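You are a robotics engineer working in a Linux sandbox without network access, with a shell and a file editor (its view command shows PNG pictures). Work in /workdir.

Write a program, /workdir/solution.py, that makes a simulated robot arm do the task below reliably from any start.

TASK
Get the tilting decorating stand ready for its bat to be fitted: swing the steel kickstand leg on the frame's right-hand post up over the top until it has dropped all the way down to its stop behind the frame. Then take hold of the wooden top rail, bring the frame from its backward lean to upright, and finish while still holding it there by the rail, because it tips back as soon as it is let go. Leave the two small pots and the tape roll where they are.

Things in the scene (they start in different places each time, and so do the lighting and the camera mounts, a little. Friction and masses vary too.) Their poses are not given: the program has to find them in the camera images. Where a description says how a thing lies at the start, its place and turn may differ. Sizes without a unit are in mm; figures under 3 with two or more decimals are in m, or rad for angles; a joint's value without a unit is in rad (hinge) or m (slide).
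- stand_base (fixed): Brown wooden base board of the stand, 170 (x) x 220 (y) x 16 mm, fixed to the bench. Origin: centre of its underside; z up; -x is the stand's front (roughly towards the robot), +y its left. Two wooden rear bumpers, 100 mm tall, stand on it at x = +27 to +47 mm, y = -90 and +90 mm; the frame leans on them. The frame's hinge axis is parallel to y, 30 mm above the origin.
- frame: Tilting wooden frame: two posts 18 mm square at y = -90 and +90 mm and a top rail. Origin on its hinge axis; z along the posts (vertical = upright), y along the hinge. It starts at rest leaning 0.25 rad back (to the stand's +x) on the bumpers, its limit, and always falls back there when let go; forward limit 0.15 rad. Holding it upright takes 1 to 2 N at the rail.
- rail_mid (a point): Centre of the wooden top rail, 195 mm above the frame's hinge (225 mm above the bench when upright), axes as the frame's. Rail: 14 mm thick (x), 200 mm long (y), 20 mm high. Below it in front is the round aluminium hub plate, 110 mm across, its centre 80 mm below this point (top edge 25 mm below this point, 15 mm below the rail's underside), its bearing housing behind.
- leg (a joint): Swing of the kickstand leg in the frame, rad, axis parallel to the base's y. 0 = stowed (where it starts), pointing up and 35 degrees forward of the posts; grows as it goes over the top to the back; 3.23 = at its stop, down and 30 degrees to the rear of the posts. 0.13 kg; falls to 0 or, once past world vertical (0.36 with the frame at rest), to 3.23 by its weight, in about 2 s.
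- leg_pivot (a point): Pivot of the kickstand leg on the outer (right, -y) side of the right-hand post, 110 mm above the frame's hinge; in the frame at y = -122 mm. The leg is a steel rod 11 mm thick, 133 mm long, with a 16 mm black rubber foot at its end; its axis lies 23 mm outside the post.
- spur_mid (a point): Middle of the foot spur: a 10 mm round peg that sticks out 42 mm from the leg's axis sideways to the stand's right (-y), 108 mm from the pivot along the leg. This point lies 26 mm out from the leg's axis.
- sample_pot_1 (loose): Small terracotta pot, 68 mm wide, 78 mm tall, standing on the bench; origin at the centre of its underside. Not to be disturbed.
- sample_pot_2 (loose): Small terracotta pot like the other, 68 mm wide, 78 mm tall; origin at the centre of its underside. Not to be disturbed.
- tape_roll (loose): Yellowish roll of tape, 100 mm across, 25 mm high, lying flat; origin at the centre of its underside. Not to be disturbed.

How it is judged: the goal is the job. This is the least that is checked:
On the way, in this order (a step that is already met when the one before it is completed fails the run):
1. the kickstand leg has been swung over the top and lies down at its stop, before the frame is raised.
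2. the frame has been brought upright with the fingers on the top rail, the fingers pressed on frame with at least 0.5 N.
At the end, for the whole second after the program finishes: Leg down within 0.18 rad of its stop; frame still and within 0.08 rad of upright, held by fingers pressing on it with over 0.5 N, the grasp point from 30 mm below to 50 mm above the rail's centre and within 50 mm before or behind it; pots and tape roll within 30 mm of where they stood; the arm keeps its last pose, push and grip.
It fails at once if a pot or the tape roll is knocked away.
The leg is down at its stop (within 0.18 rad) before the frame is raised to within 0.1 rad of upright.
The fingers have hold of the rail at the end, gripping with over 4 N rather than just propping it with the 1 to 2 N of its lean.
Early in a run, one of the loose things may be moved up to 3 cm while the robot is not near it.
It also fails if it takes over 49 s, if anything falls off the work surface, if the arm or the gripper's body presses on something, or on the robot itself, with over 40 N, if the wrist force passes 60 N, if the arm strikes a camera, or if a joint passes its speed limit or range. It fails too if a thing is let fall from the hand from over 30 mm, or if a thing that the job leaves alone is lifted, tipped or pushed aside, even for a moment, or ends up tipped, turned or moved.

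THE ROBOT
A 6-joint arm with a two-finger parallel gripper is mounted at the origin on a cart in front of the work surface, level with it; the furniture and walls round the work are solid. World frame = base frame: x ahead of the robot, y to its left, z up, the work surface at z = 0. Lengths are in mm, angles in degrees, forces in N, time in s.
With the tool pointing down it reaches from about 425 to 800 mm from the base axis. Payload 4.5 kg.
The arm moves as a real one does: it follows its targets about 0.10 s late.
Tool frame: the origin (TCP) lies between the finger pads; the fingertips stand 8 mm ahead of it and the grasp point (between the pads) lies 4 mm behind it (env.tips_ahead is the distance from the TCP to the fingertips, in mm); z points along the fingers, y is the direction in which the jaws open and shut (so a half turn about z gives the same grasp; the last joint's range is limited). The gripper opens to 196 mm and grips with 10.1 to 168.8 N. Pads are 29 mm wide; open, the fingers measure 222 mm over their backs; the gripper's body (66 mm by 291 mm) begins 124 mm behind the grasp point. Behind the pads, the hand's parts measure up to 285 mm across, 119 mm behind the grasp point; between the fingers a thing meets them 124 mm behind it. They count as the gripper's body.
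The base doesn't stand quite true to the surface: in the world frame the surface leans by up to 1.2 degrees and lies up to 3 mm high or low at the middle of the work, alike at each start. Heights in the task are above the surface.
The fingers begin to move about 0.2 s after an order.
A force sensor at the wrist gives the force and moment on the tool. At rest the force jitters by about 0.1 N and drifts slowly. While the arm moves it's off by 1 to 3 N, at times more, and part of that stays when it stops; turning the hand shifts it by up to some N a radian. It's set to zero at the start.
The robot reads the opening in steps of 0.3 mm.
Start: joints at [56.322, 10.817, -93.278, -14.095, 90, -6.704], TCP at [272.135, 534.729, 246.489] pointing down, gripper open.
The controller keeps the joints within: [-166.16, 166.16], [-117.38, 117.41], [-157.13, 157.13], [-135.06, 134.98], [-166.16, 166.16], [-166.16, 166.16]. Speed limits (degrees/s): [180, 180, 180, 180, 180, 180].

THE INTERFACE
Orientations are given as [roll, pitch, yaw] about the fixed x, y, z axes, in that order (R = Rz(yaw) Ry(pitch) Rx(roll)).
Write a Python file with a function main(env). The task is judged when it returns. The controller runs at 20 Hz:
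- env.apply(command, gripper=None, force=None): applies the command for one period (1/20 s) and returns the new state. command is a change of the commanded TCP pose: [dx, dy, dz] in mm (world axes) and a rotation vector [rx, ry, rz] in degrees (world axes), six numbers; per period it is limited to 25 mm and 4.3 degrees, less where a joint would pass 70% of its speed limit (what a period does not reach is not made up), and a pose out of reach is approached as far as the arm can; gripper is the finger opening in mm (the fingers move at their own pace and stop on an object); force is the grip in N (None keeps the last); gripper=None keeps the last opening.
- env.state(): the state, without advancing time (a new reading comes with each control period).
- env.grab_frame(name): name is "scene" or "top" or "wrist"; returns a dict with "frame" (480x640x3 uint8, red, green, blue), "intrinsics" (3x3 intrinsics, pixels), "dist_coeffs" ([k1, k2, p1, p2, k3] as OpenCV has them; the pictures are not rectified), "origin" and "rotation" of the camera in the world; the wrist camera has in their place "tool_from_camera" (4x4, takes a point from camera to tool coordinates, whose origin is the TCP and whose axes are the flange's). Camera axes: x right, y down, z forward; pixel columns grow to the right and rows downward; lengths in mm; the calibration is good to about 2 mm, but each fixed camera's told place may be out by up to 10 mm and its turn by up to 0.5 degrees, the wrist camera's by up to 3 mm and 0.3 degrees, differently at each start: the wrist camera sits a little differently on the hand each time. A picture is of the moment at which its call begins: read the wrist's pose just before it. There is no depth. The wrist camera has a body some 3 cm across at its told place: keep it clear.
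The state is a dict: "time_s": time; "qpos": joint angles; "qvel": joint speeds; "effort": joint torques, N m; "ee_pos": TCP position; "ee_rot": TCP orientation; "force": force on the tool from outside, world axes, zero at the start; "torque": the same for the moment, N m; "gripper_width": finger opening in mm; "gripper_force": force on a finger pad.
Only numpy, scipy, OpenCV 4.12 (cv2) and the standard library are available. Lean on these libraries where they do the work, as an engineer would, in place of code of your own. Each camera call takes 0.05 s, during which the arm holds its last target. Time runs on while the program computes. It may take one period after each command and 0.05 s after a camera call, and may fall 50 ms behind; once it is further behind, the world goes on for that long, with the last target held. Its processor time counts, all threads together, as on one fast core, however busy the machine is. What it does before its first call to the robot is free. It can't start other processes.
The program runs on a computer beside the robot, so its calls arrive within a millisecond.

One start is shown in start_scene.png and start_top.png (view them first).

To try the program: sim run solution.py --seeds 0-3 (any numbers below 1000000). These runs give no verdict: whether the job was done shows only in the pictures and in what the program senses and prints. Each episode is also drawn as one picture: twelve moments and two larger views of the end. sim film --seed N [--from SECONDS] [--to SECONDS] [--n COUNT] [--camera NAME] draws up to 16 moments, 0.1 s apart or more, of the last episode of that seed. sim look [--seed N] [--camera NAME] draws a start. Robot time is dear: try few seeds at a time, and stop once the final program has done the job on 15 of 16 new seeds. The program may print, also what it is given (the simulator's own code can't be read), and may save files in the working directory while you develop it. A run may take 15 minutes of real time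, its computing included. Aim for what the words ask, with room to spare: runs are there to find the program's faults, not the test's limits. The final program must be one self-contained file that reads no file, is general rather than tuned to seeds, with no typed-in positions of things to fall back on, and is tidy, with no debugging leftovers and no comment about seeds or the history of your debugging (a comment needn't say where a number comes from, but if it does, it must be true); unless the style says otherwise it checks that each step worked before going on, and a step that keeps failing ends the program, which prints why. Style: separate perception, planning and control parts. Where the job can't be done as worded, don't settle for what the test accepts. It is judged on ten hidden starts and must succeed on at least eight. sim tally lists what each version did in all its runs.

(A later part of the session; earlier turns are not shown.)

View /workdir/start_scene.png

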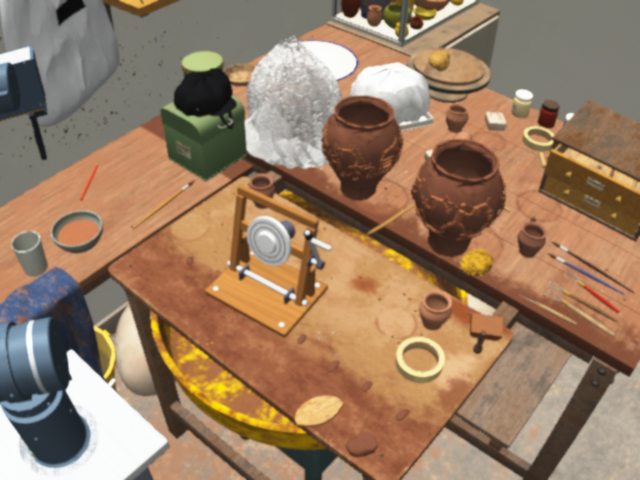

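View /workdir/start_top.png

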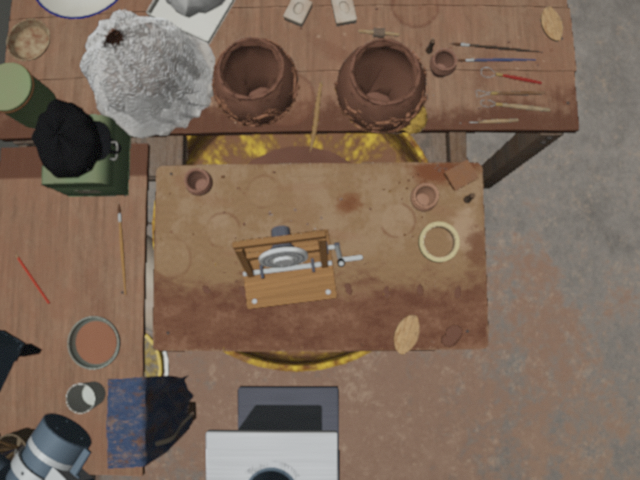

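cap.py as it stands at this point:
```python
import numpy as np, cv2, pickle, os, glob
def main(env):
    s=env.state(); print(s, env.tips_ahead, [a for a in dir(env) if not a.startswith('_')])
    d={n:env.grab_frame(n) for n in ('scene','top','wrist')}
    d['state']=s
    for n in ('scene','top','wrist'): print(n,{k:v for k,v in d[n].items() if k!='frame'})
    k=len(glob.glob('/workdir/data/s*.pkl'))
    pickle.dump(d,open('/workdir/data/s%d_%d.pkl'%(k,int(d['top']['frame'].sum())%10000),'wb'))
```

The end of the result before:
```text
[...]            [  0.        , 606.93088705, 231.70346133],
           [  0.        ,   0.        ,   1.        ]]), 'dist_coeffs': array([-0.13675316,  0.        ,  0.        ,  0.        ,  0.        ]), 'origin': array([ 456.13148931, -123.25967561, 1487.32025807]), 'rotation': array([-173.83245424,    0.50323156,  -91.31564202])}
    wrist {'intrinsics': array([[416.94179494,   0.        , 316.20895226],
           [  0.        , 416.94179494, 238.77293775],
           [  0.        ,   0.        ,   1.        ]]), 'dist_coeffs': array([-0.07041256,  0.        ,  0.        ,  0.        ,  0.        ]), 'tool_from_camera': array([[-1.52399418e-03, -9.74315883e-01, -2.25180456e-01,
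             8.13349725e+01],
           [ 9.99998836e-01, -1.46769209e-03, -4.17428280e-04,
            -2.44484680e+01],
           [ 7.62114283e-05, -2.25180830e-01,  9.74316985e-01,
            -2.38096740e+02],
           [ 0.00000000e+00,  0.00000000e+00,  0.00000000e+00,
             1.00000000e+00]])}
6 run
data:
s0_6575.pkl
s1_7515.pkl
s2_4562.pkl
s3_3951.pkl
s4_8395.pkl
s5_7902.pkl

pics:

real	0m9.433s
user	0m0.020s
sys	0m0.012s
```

```bash
cd /workdir; cat > v.py <<'E'
import pickle,glob,cv2,numpy as np
fs=sorted(glob.glob('data/s*.pkl'))
D=[pickle.load(open(f,'rb')) for f in fs]
for n in ('top','scene'):
    ims=[d[n]['frame'][...,::-1] for d in D]
    cv2.imwrite(f'pics/{n}.png',np.vstack([np.hstack(ims[:3]),np.hstack(ims[3:6])]))
d=D[0]
cv2.imwrite('pics/z.png',np.hstack([cv2.resize(d['top']['frame'][180:340,210:390,::-1],None,fx=5,fy=5,interpolation=cv2.INTER_CUBIC),cv2.resize(d['scene']['frame'][175:335,180:360,::-1],None,fx=5,fy=5,interpolation=cv2.INTER_CUBIC)]))
cv2.imwrite('pics/w.png',d['wrist']['frame'][...,::-1])
E
python3 v.py
```

View /workdir/pics/top.png

View /workdir/pics/scene.png

View /workdir/pics/z.png

View /workdir/pics/w.png

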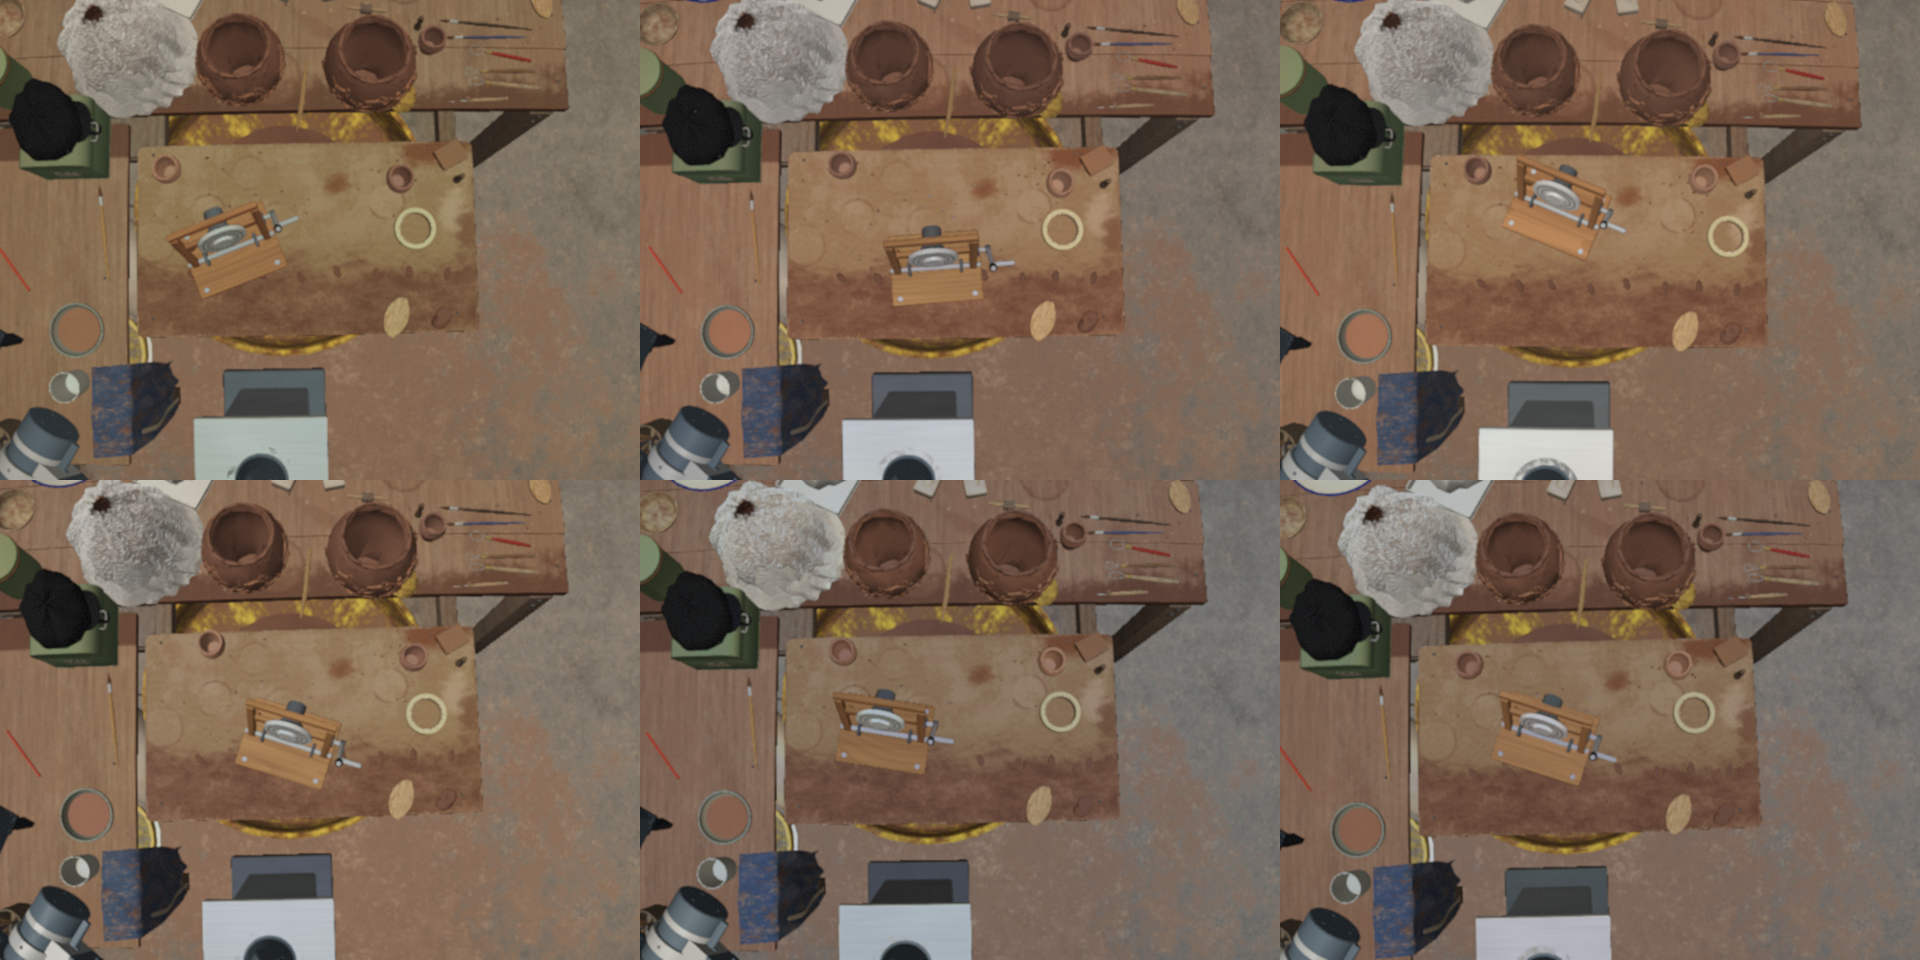

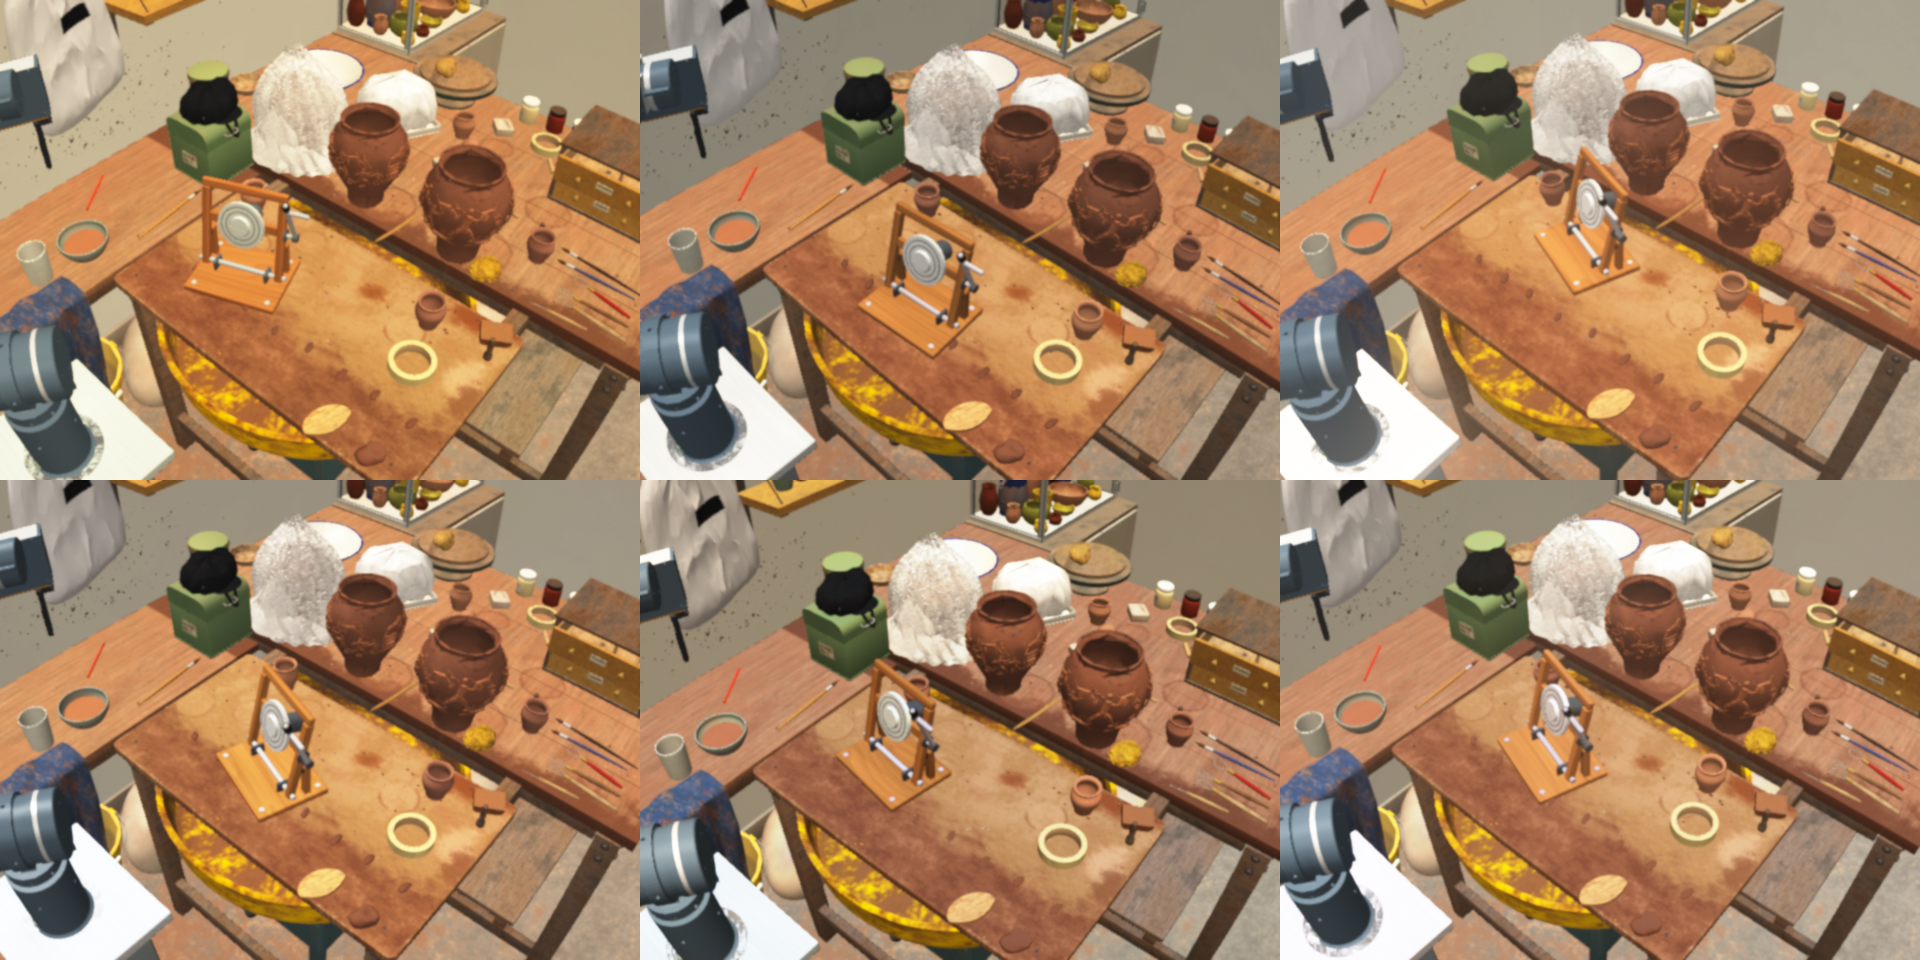

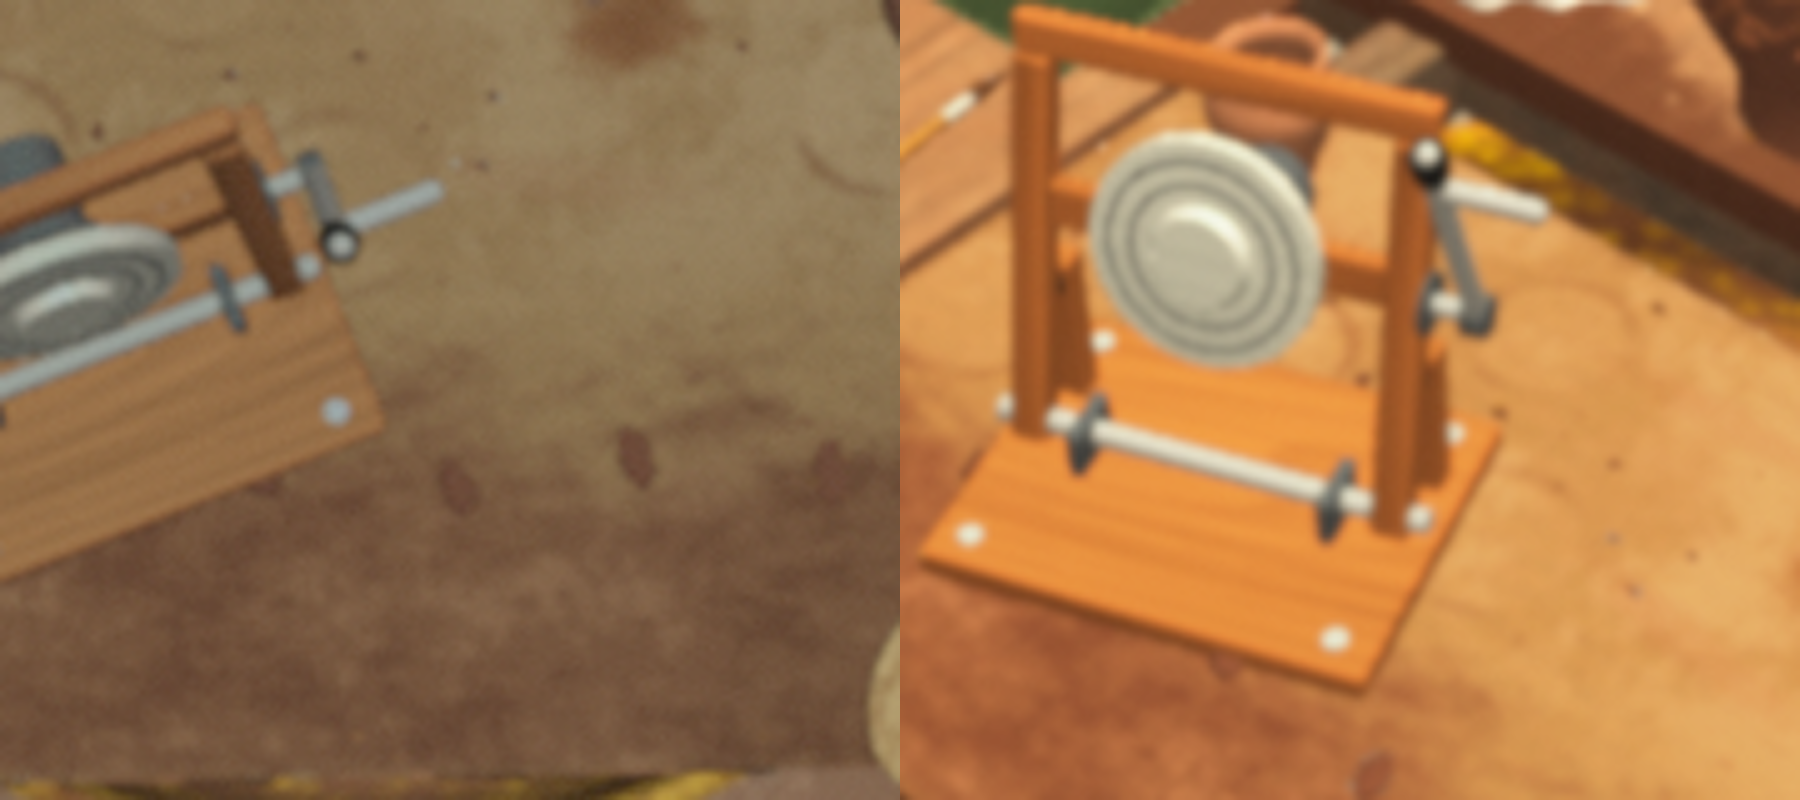

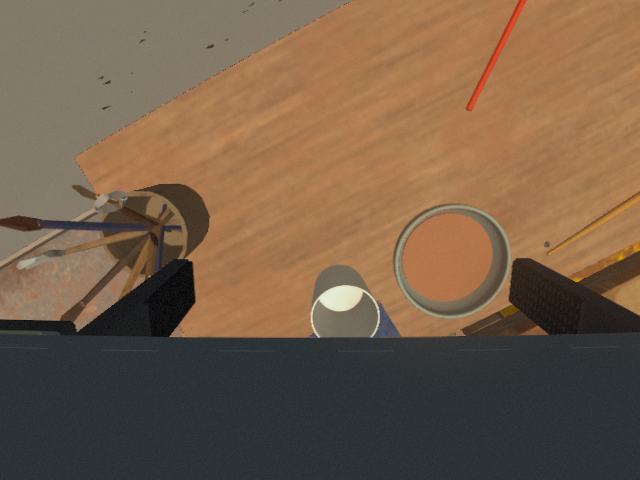

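```bash
cd /workdir; cat > lib.py <<'E'
import numpy as np, cv2
from scipy.spatial.transform import Rotation as Rot
def rpy(a): return Rot.from_euler('xyz',a,degrees=True).as_matrix()
def rz(a): return Rot.from_rotvec([0,0,a]).as_matrix()
def ry(a): return Rot.from_rotvec([0,a,0]).as_matrix()
class View:
    def __init__(s,d,st=None):
        s.im=d['frame'];s.K=d['intrinsics'];s.D=d['dist_coeffs']
        if 'origin' in d: s.R=rpy(d['rotation']);s.o=np.array(d['origin'])
        else:
            T=d['tool_from_camera'];R=rpy(st['ee_rot']);s.R=R@T[:3,:3];s.o=st['ee_pos']+R@T[:3,3]
    def proj(s,P):
        c=(P-s.o)@s.R; n=c[...,:2]/c[...,2:]; r=(n*n).sum(-1,keepdims=True)
        return n*(1+s.D[0]*r)*s.K[0,0]+s.K[:2,2]
    def ray(s,uv):
        n=cv2.undistortPoints(np.array(uv,float).reshape(1,1,2),s.K,s.D).ravel()
        d=s.R@np.r_[n,1];return d/np.linalg.norm(d)
def fr(p): return np.array(p,float)@ry(.25).T+[0,0,30]
def grey(im):
    f=im.astype(np.float32)+4
    return np.clip((f[...,2]/f[...,0]-.55)/.3,0,1)
def coarse(vs):
    a=np.linspace(0,6.28,12,endpoint=False)
    M=[[0,y,30] for y in np.linspace(-70,70,10)]+list(fr([[-22,40*np.cos(t),115+40*np.sin(t)] for t in a]))+[[-11,y,238] for y in np.linspace(-125,-160,6)]
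    W=[[-45,y,16] for y in np.linspace(-100,100,10)]+list(fr([[0,y,200] for y in np.linspace(-90,90,10)]))+[[x,y,238] for x in(-35,15) for y in (-150,-165)]
    P=np.array(M+W);w=np.r_[np.ones(len(M))/len(M),-np.ones(len(W))/len(W)]
    G=np.stack(np.meshgrid(np.arange(420,820,6),np.arange(-300,300,6),[0]),-1).reshape(-1,3)
    gs=[cv2.GaussianBlur(grey(v.im),(0,0),1.5) for v in vs];best=(-9,)
    for yaw in np.radians(np.arange(-48,49,4)):
        Q=G[:,None]+P@rz(yaw).T;s=0
        for v,g in zip(vs,gs):
            uv=v.proj(Q).astype(np.float32);s=s+cv2.remap(g,uv,None,cv2.INTER_LINEAR)@w
        i=s.argmax()
        if s[i]>best[0]:best=(s[i],G[i],yaw)
    return best
def move(env,cmd,p,R,v=250,w=60,grip=None):
    p0,R0=cmd;rv=Rot.from_matrix(R@R0.T).as_rotvec(degrees=True)
    n=int(max(np.linalg.norm(p-p0)/v,np.linalg.norm(rv)/w)*1.57*20)+2
    s=np.diff((1-np.cos(np.linspace(0,np.pi,n+1)))/2)
    for k in s: st=env.apply(np.r_[(p-p0)*k,rv*k],gripper=grip)
    for k in range(8): st=env.apply(np.zeros(6))
    cmd[0]=p;cmd[1]=R
    return st
E
cat > t.py <<'E'
from lib import *
import pickle,glob,time
for f in sorted(glob.glob('data/s*.pkl')):
    d=pickle.load(open(f,'rb'));t=time.time()
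    for ns in (['top'],['top','scene']):
        b=coarse([View(d[n]) for n in ns]);print(f,ns,round(b[0],2),b[1],np.degrees(b[2]),time.time()-t)
E
python3 t.py
(cat lib.py; cat <<'E'
import pickle
def main(env):
    st=env.state();cmd=[st['ee_pos'].copy(),rpy(st['ee_rot'])]
    fx={n:env.grab_frame(n) for n in('top','scene')}
    _,p,yaw=coarse([View(v) for v in fx.values()]);S=rz(yaw);print(p,np.degrees(yaw),env.state()['time_s'])
    R=S@rpy([180,0,90]);out=[]
    move(env,cmd,cmd[0]+[30,-60,150],cmd[1])
    for q,RR in [([-80,-110,380],R),([0,-150,330],R),([-130,-110,300],ry(0)@S@ry(-.3)@S.T@R),([40,-60,330],R),([-60,-30,330],S@rpy([180,0,0])),([-60,-150,300],S@rpy([20,0,0])@S.T@R)]:
        st=move(env,cmd,p+S@q,RR);out.append((env.grab_frame('wrist'),st));print(st['time_s'],st['qpos'].round(1),(st['ee_pos']-cmd[0]).round(1),st['force'].round(1))
    pickle.dump((p,yaw,fx,out),open('/workdir/data/w_%d_%d.pkl'%(p[0],p[1]),'wb'))
E
) > cap2.py; sim run cap2.py --seeds 2; ls data pics
```

```text
data/s0_6575.pkl ['top'] 0.91 [552  66   0] 20.0 0.5825519561767578
data/s0_6575.pkl ['top', 'scene'] 1.5 [558  66   0] 20.0 1.6722466945648193
data/s1_7515.pkl ['top'] 0.93 [516 -78   0] 4.0 0.5819101333618164
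data/s1_7515.pkl ['top', 'scene'] 1.79 [516 -78   0] 4.0 1.6386377811431885
data/s2_4562.pkl ['top'] 0.87 [678 -30   0] -24.000000000000004 0.5958001613616943
data/s2_4562.pkl ['top', 'scene'] 1.67 [672 -24   0] -20.0 1.7195720672607422
data/s3_3951.pkl ['top'] 0.94 [540 -60   0] -20.0 0.562227725982666
data/s3_3951.pkl ['top', 'scene'] 1.47 [534 -54   0] -20.0 1.6528096199035645
data/s4_8395.pkl ['top'] 0.89 [570  42   0] -8.0 0.5939228534698486
data/s4_8395.pkl ['top', 'scene'] 1.78 [564  36   0] -8.0 1.8002076148986816
data/s5_7902.pkl ['top'] 0.93 [570 -18   0] -20.0 0.6072070598602295
data/s5_7902.pkl ['top', 'scene'] 1.81 [570 -18   0] -20.0 1.756331443786621
seed 2: ran (18.32 s, 0.97 s of it while the program computed)
  peaks (forces smoothed over 0.04 s; joint_speed as a share of its limit): {'wrist_N': 2.32, 'joint_speed': 0.42}
  printed:
    [534 -54   0] -20.0 1.075
    6.925 [-26.3 -14.4 -92.6  11.8  90.1 -96.3] [0.2 0.4 0.6] [ 0.   0.2 -0. ]
    8.075 [-29.7  -2.9 -92.5   0.4  90.1 -99.7] [0.2 0.4 0.7] [-0.   0.1  0. ]
    9.475 [ -29.3  -38.5 -133.3  -21.8   92.8  -98.9] [0.3 0.1 0.6] [-0.  -0.1  0.3]
    11.125 [-19.8   3.9 -85.6   0.5  90.1 -89.8] [0.2 0.4 0.7] [ 0.  -0.2 -0. ]
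    14.025 [-16.  -10.6 -99.2   1.4  90.    4. ] [0.3 0.3 0.5] [-1.3 -0.8 -0.3]
    16.975 [ -43.5   -9.4 -101.2    6.5  108.3 -114.9] [0.2 0.4 0.6] [ 0.  -0.1 -0.1]
seed 2 drawn, picture: /workdir/pics/film_7_2.png
1 run
data:
s0_6575.pkl
s1_7515.pkl
s2_4562.pkl
s3_3951.pkl
s4_8395.pkl
s5_7902.pkl
w_534_-54.pkl

pics:
film_7_2.png
scene.png
top.png
w.png
z.png
```

```bash
cd /workdir; cat > v2.py <<'E'
import pickle,sys,cv2,numpy as np
p,yaw,fx,out=pickle.load(open(sys.argv[1],'rb'))
ims=[d['frame'][...,::-1] for d,s in out]
cv2.imwrite('pics/w.png',np.vstack([np.hstack(ims[:3]),np.hstack(ims[3:6])]))
E
python3 v2.py data/w_534_-54.pkl
```

View /workdir/pics/w.png

View /workdir/pics/film_7_2.png

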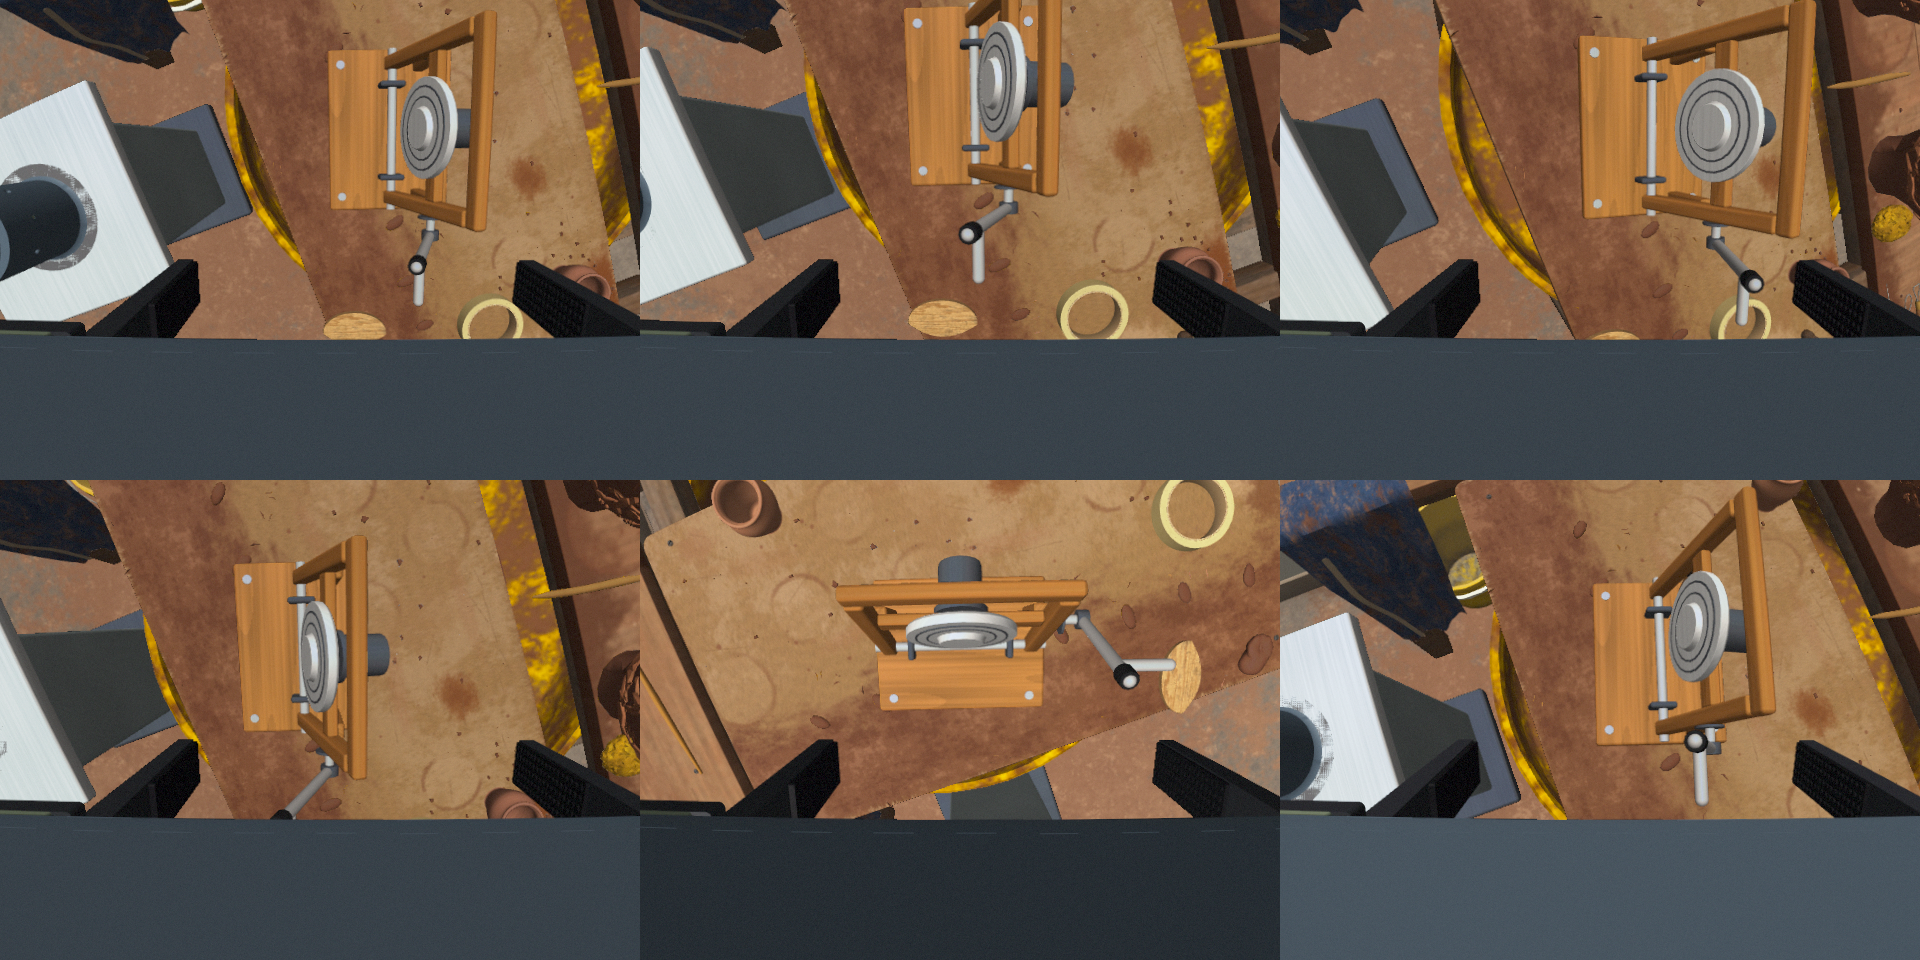

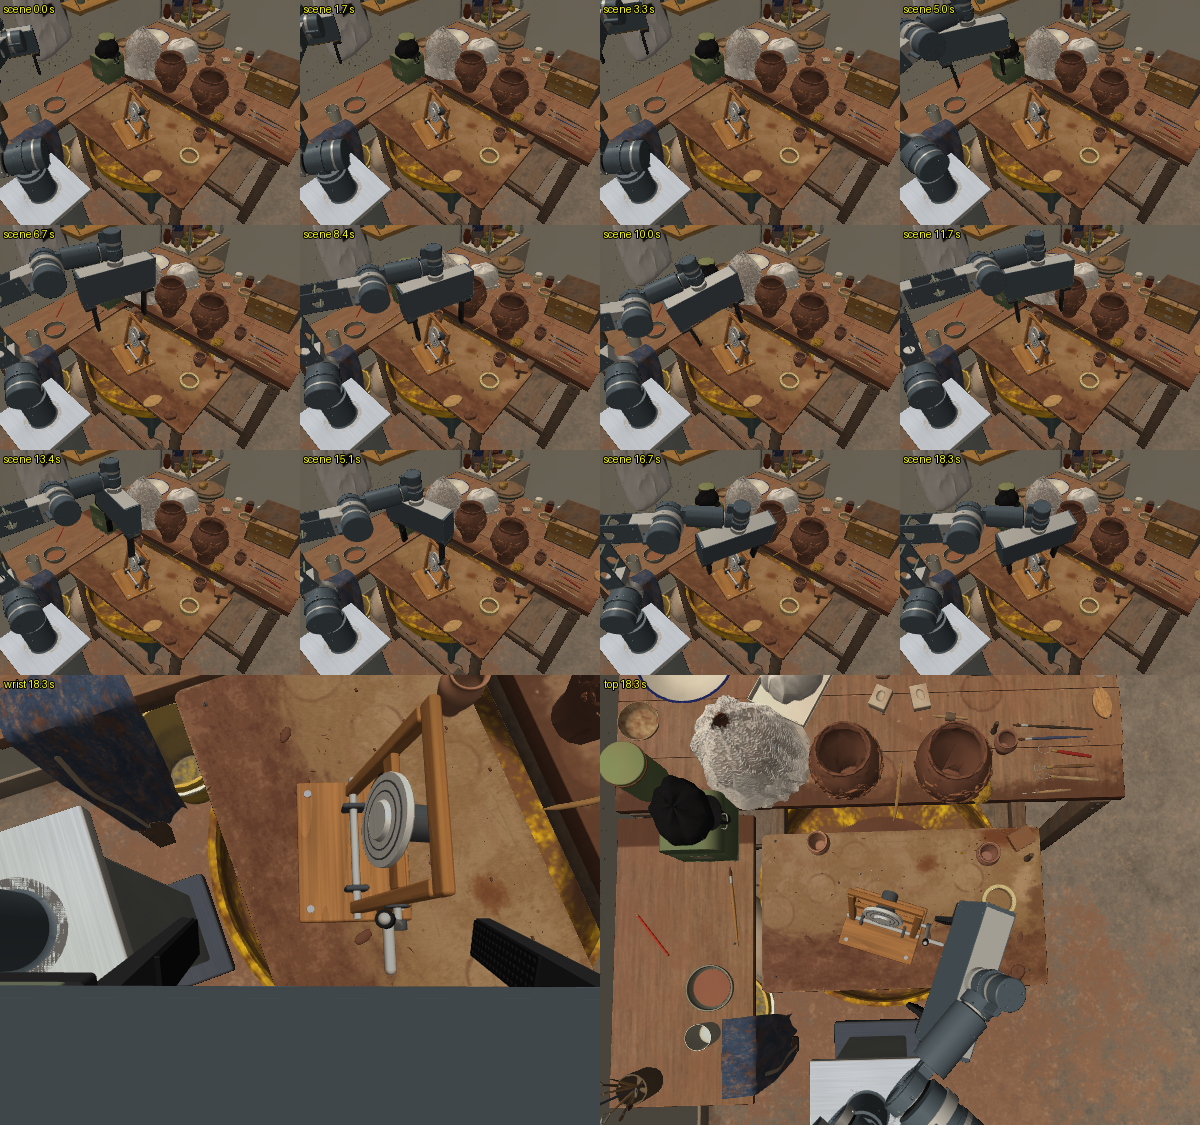

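```bash
cd /workdir; cat > tri.py <<'E'
from lib import *
import pickle
p,yaw,fx,out=pickle.load(open('data/w_534_-54.pkl','rb'))
V=[View(d,s) for d,s in out]
F={'boltL':[(340.5,64.5),(917.5,23),(1594.5,52),(246.5,579),(893.5,698.5),(1605.5,595.5)],
'boltR':[(342,196.5),(922.5,171),(1597.5,203.5),(254.5,718.5),(1029,695),(1609,729.5)],
'tip':[(416.5,265.5),(968,234.5),(1755,284),None,(1129,681),(1694.5,741.5)],
'spur':[(418.5,303),(978.5,281),(1742,322),None,(1174,664.5),(1702,803)],
'cornL':[(329,51),(904,8),(1579,36),(234,564),(881,710),(1593,584)],
'cornR':[(331,208),(912,185),(1583,217),(245,731),(1042,705),(1597,744)],
'shaftL':[(392,48),None,(1651,38),None,None,None],
'boltRR':[None,(1027.5,167.5),None,None,None,None]}
X={}
for k,l in F.items():
    A=0;b=0;n=0
    for v,u in zip(V,l):
        if u is None: continue
        d=v.ray((u[0]%640,u[1]%480));M=np.eye(3)-np.outer(d,d);A=A+M;b=b+M@v.o;n+=1
    if n>1:
        X[k]=np.linalg.solve(A,b);print(k,X[k].round(1),[ (v.proj(X[k])-(u[0]%640,u[1]%480)).round(1).tolist() for v,u in zip(V,l) if u])
d=X['cornL']-X['cornR'];yaw=np.arctan2(-d[0],d[1]);S=rz(yaw);o=(X['cornL']+X['cornR'])/2-S@[-85,0,16];print(o,np.degrees(yaw))
for k in X:print(k,(S.T@(X[k]-o)).round(1))
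ims=[cv2.resize(V[i].im[y:y+320,x:x+280,::-1],None,fx=3,fy=3,interpolation=cv2.INTER_CUBIC) for i,x,y in((0,280,0),(1,220,0))]
cv2.imwrite('pics/z.png',np.hstack(ims))
# vases
T=View(fx['top']);C=View(fx['scene'])
cv2.imwrite('pics/z2.png',np.hstack([T.im,C.im])[...,::-1])
for a,b in(((245,62),(364,131)),((377,56),(464,172))):
  pass
E
python3 tri.py; python3 - <<'E'
import sys;sys.path.insert(0,'/workdir')
from lib import *
import pickle
d=pickle.load(open('/workdir/data/s0_6575.pkl','rb'));T=View(d['top']);C=View(d['scene'])
for a,b in(((240,46),(369,117)),((377,45),(467,161)),((45,120),(208,85))):
    A=0;B=0
    for v,u in((T,a),(C,b)):
        r=v.ray(u);M=np.eye(3)-np.outer(r,r);A=A+M;B=B+M@v.o
    print(np.linalg.solve(A,B))
E
```

View /workdir/pics/z.png

```text
boltL [492.1  42.5  26.3] [[-0.6, -0.3], [-1.1, -0.4], [0.1, 0.1], [-0.8, 0.1], [1.1, -2.6], [-0.3, -0.9]]
boltR [ 434.5 -127.2   25.3] [[-0.6, -0.1], [-0.5, -0.6], [0.1, 0.1], [-1.1, -0.0], [1.2, -2.3], [-0.2, -0.5]]
tip [ 472.  -174.   267.7] [[-1.1, 0.6], [-2.0, -0.7], [-0.3, -0.5], [2.8, -3.4], [-0.1, -2.2]]
spur [ 466.2 -218.7  244.7] [[-1.1, 0.1], [-1.4, -0.6], [0.3, 0.7], [1.1, -2.7], [-0.1, -1.3]]
cornL [483.1  65.7  20.5] [[-1.4, -0.4], [-0.8, 0.1], [0.6, -0.4], [-1.0, 0.4], [0.8, -2.7], [-0.1, -0.7]]
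cornR [ 413.6 -139.5   15.8] [[-0.7, 0.4], [-0.8, -0.7], [0.9, 0.7], [-1.2, -0.8], [0.3, -2.2], [-0.2, 0.2]]
shaftL [563.5  37.5  32.3] [[0.0, 0.3], [-0.0, -0.3]]
[528.8481839  -64.17607081   2.1447505 ] -18.70394793261969
boltL [-69.   89.3  24.1]
boltR [-69.2 -89.9  23.2]
tip [ -18.6 -122.3  265.6]
spur [  -9.8 -166.5  242.6]
cornL [-85.  108.3  18.4]
cornR [ -85.  -108.3   13.6]
shaftL [  0.3 107.4  30.1]
[957.8083608   18.8749236  254.06978324]
[ 946.34599741 -259.75198282  263.04589951]
[813.25631131 426.43549142 264.00999545]
```

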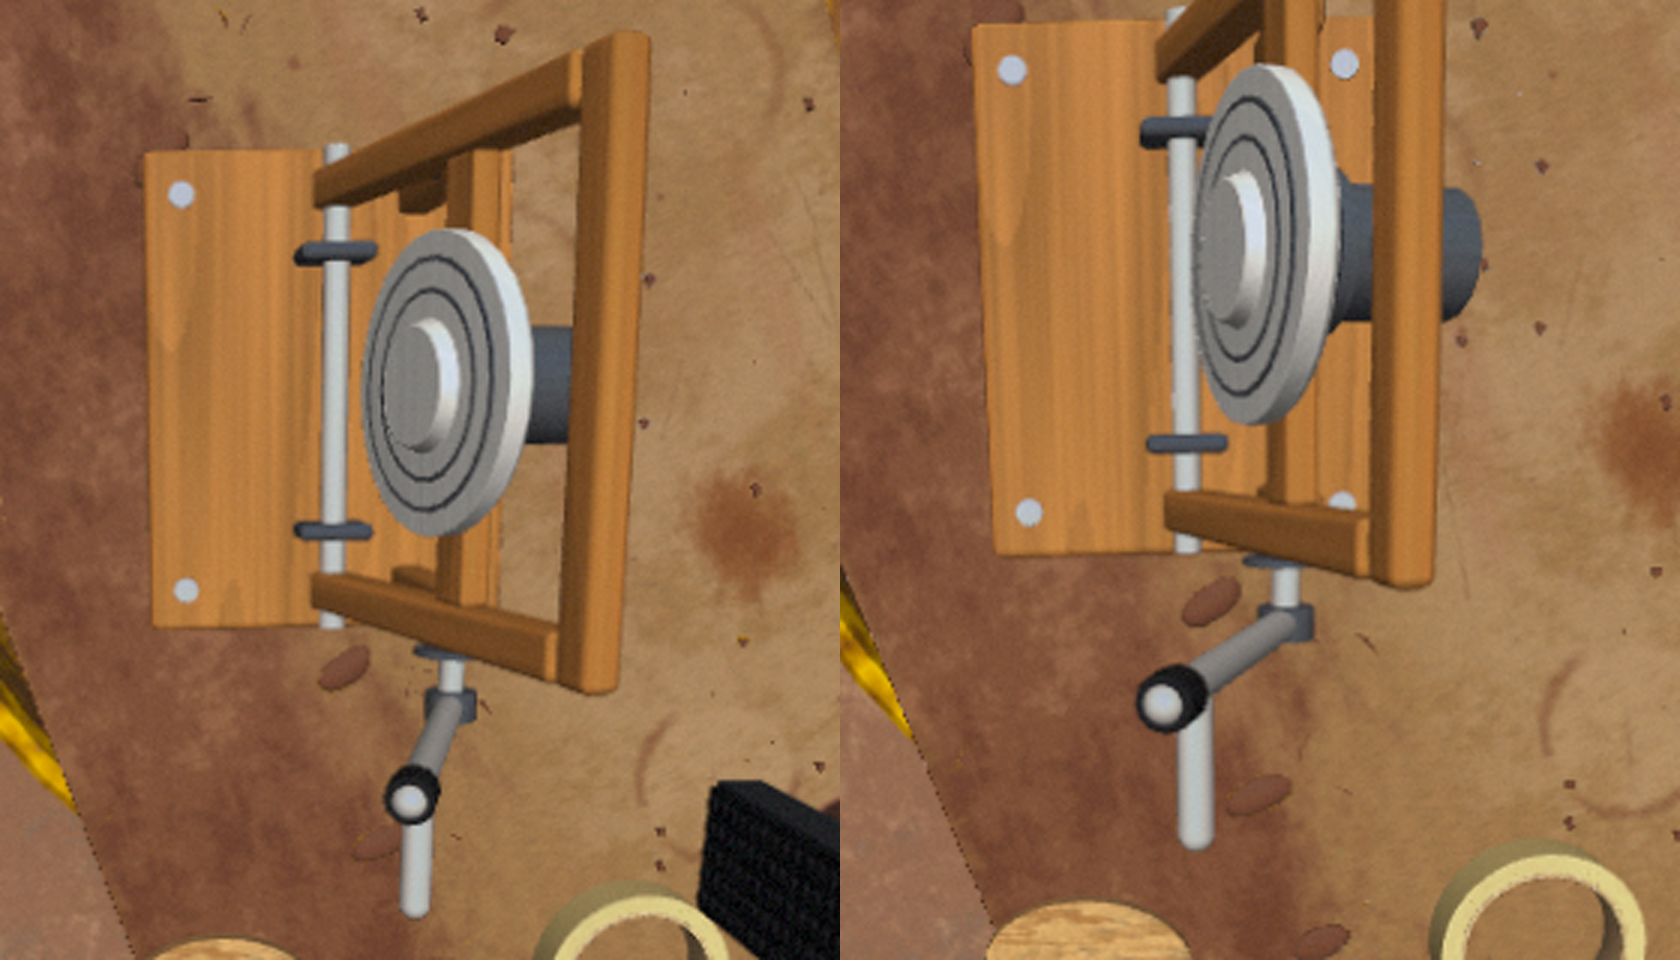

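```bash
cd /workdir; cat > kin.py <<'E'
from lib import *
import pickle
from scipy.optimize import least_squares
p,yaw,fx,out=pickle.load(open('data/w_534_-54.pkl','rb'))
S=[s for d,s in out]+[pickle.load(open('data/s0_6575.pkl','rb'))['state']]
def fk(x,s):
    h,a,b,c,d,L=x;q=np.radians(s['qpos']);t1=q[1];t2=q[1]-q[2];t3=t2+q[3]
    r=a*np.sin(t1)+b*np.sin(t2)+c*np.sin(t3);z=h+a*np.cos(t1)+b*np.cos(t2)+c*np.cos(t3)
    return rz(q[0])@[r,d,z]+rpy(s['ee_rot'])[:,2]*L
r=least_squares(lambda x:np.concatenate([fk(x,s)-s['ee_pos'] for s in S]),[150,400,400,100,100,350]);print(r.x,np.abs(r.fun).max())
E
python3 kin.py; cat > cap.py <<'E'
import pickle
def main(env):
    d={n:env.grab_frame(n) for n in ('scene','top')}
    pickle.dump(d,open('/workdir/data/t%d.pkl'%(int(d['top']['frame'].sum())%100000),'wb'))
E
sim run cap.py --seeds 6-25 | tail -1; sed -i "s#data/s\*#data/t*#; s/\['top'\],\['top','scene'\]/['top'],/" t.py; python3 t.py
```

```text
[264.41 373.94 310.58 224.48  70.06 309.58] 1.7053025658242404e-13
20 run
data/t10079.pkl ['top'] 0.9 [ 606 -114    0] -16.0 0.6744377613067627
data/t23919.pkl ['top'] 0.94 [504  24   0] -20.0 0.6963324546813965
data/t33682.pkl ['top'] 0.9 [660  42   0] -20.0 0.637230634689331
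data/t35111.pkl ['top'] 0.92 [546 -60   0] -4.0 0.6634600162506104
data/t36031.pkl ['top'] 0.96 [522 -24   0] -20.0 0.6160192489624023
data/t37560.pkl ['top'] 0.93 [576   6   0] -20.0 0.6183750629425049
data/t44046.pkl ['top'] 0.93 [558 -24   0] 0.0 0.6285626888275146
data/t49732.pkl ['top'] 0.95 [474  84   0] -12.000000000000002 0.6051769256591797
data/t5631.pkl ['top'] 0.95 [558  60   0] -16.0 0.6656093597412109
data/t58715.pkl ['top'] 0.85 [ 636 -108    0] -4.0 0.6442379951477051
data/t58793.pkl ['top'] 0.92 [510 102   0] 12.000000000000002 0.6374702453613281
data/t59214.pkl ['top'] 0.94 [498 -30   0] -8.0 0.6998202800750732
data/t6330.pkl ['top'] 0.94 [588  60   0] -12.000000000000002 0.6395759582519531
data/t67454.pkl ['top'] 0.89 [660  48   0] -20.0 0.687183141708374
data/t77775.pkl ['top'] 0.92 [534 -24   0] 0.0 0.6801609992980957
data/t79681.pkl ['top'] 0.92 [516 -90   0] -4.0 0.6423115730285645
data/t79935.pkl ['top'] 0.89 [582 -60   0] 12.000000000000002 0.6476898193359375
data/t81424.pkl ['top'] 0.95 [546  30   0] -20.0 0.6532793045043945
data/t84927.pkl ['top'] 0.89 [ 576 -108    0] 8.0 0.6427583694458008
data/t92335.pkl ['top'] 0.92 [570 -42   0] 16.0 0.6032299995422363
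```

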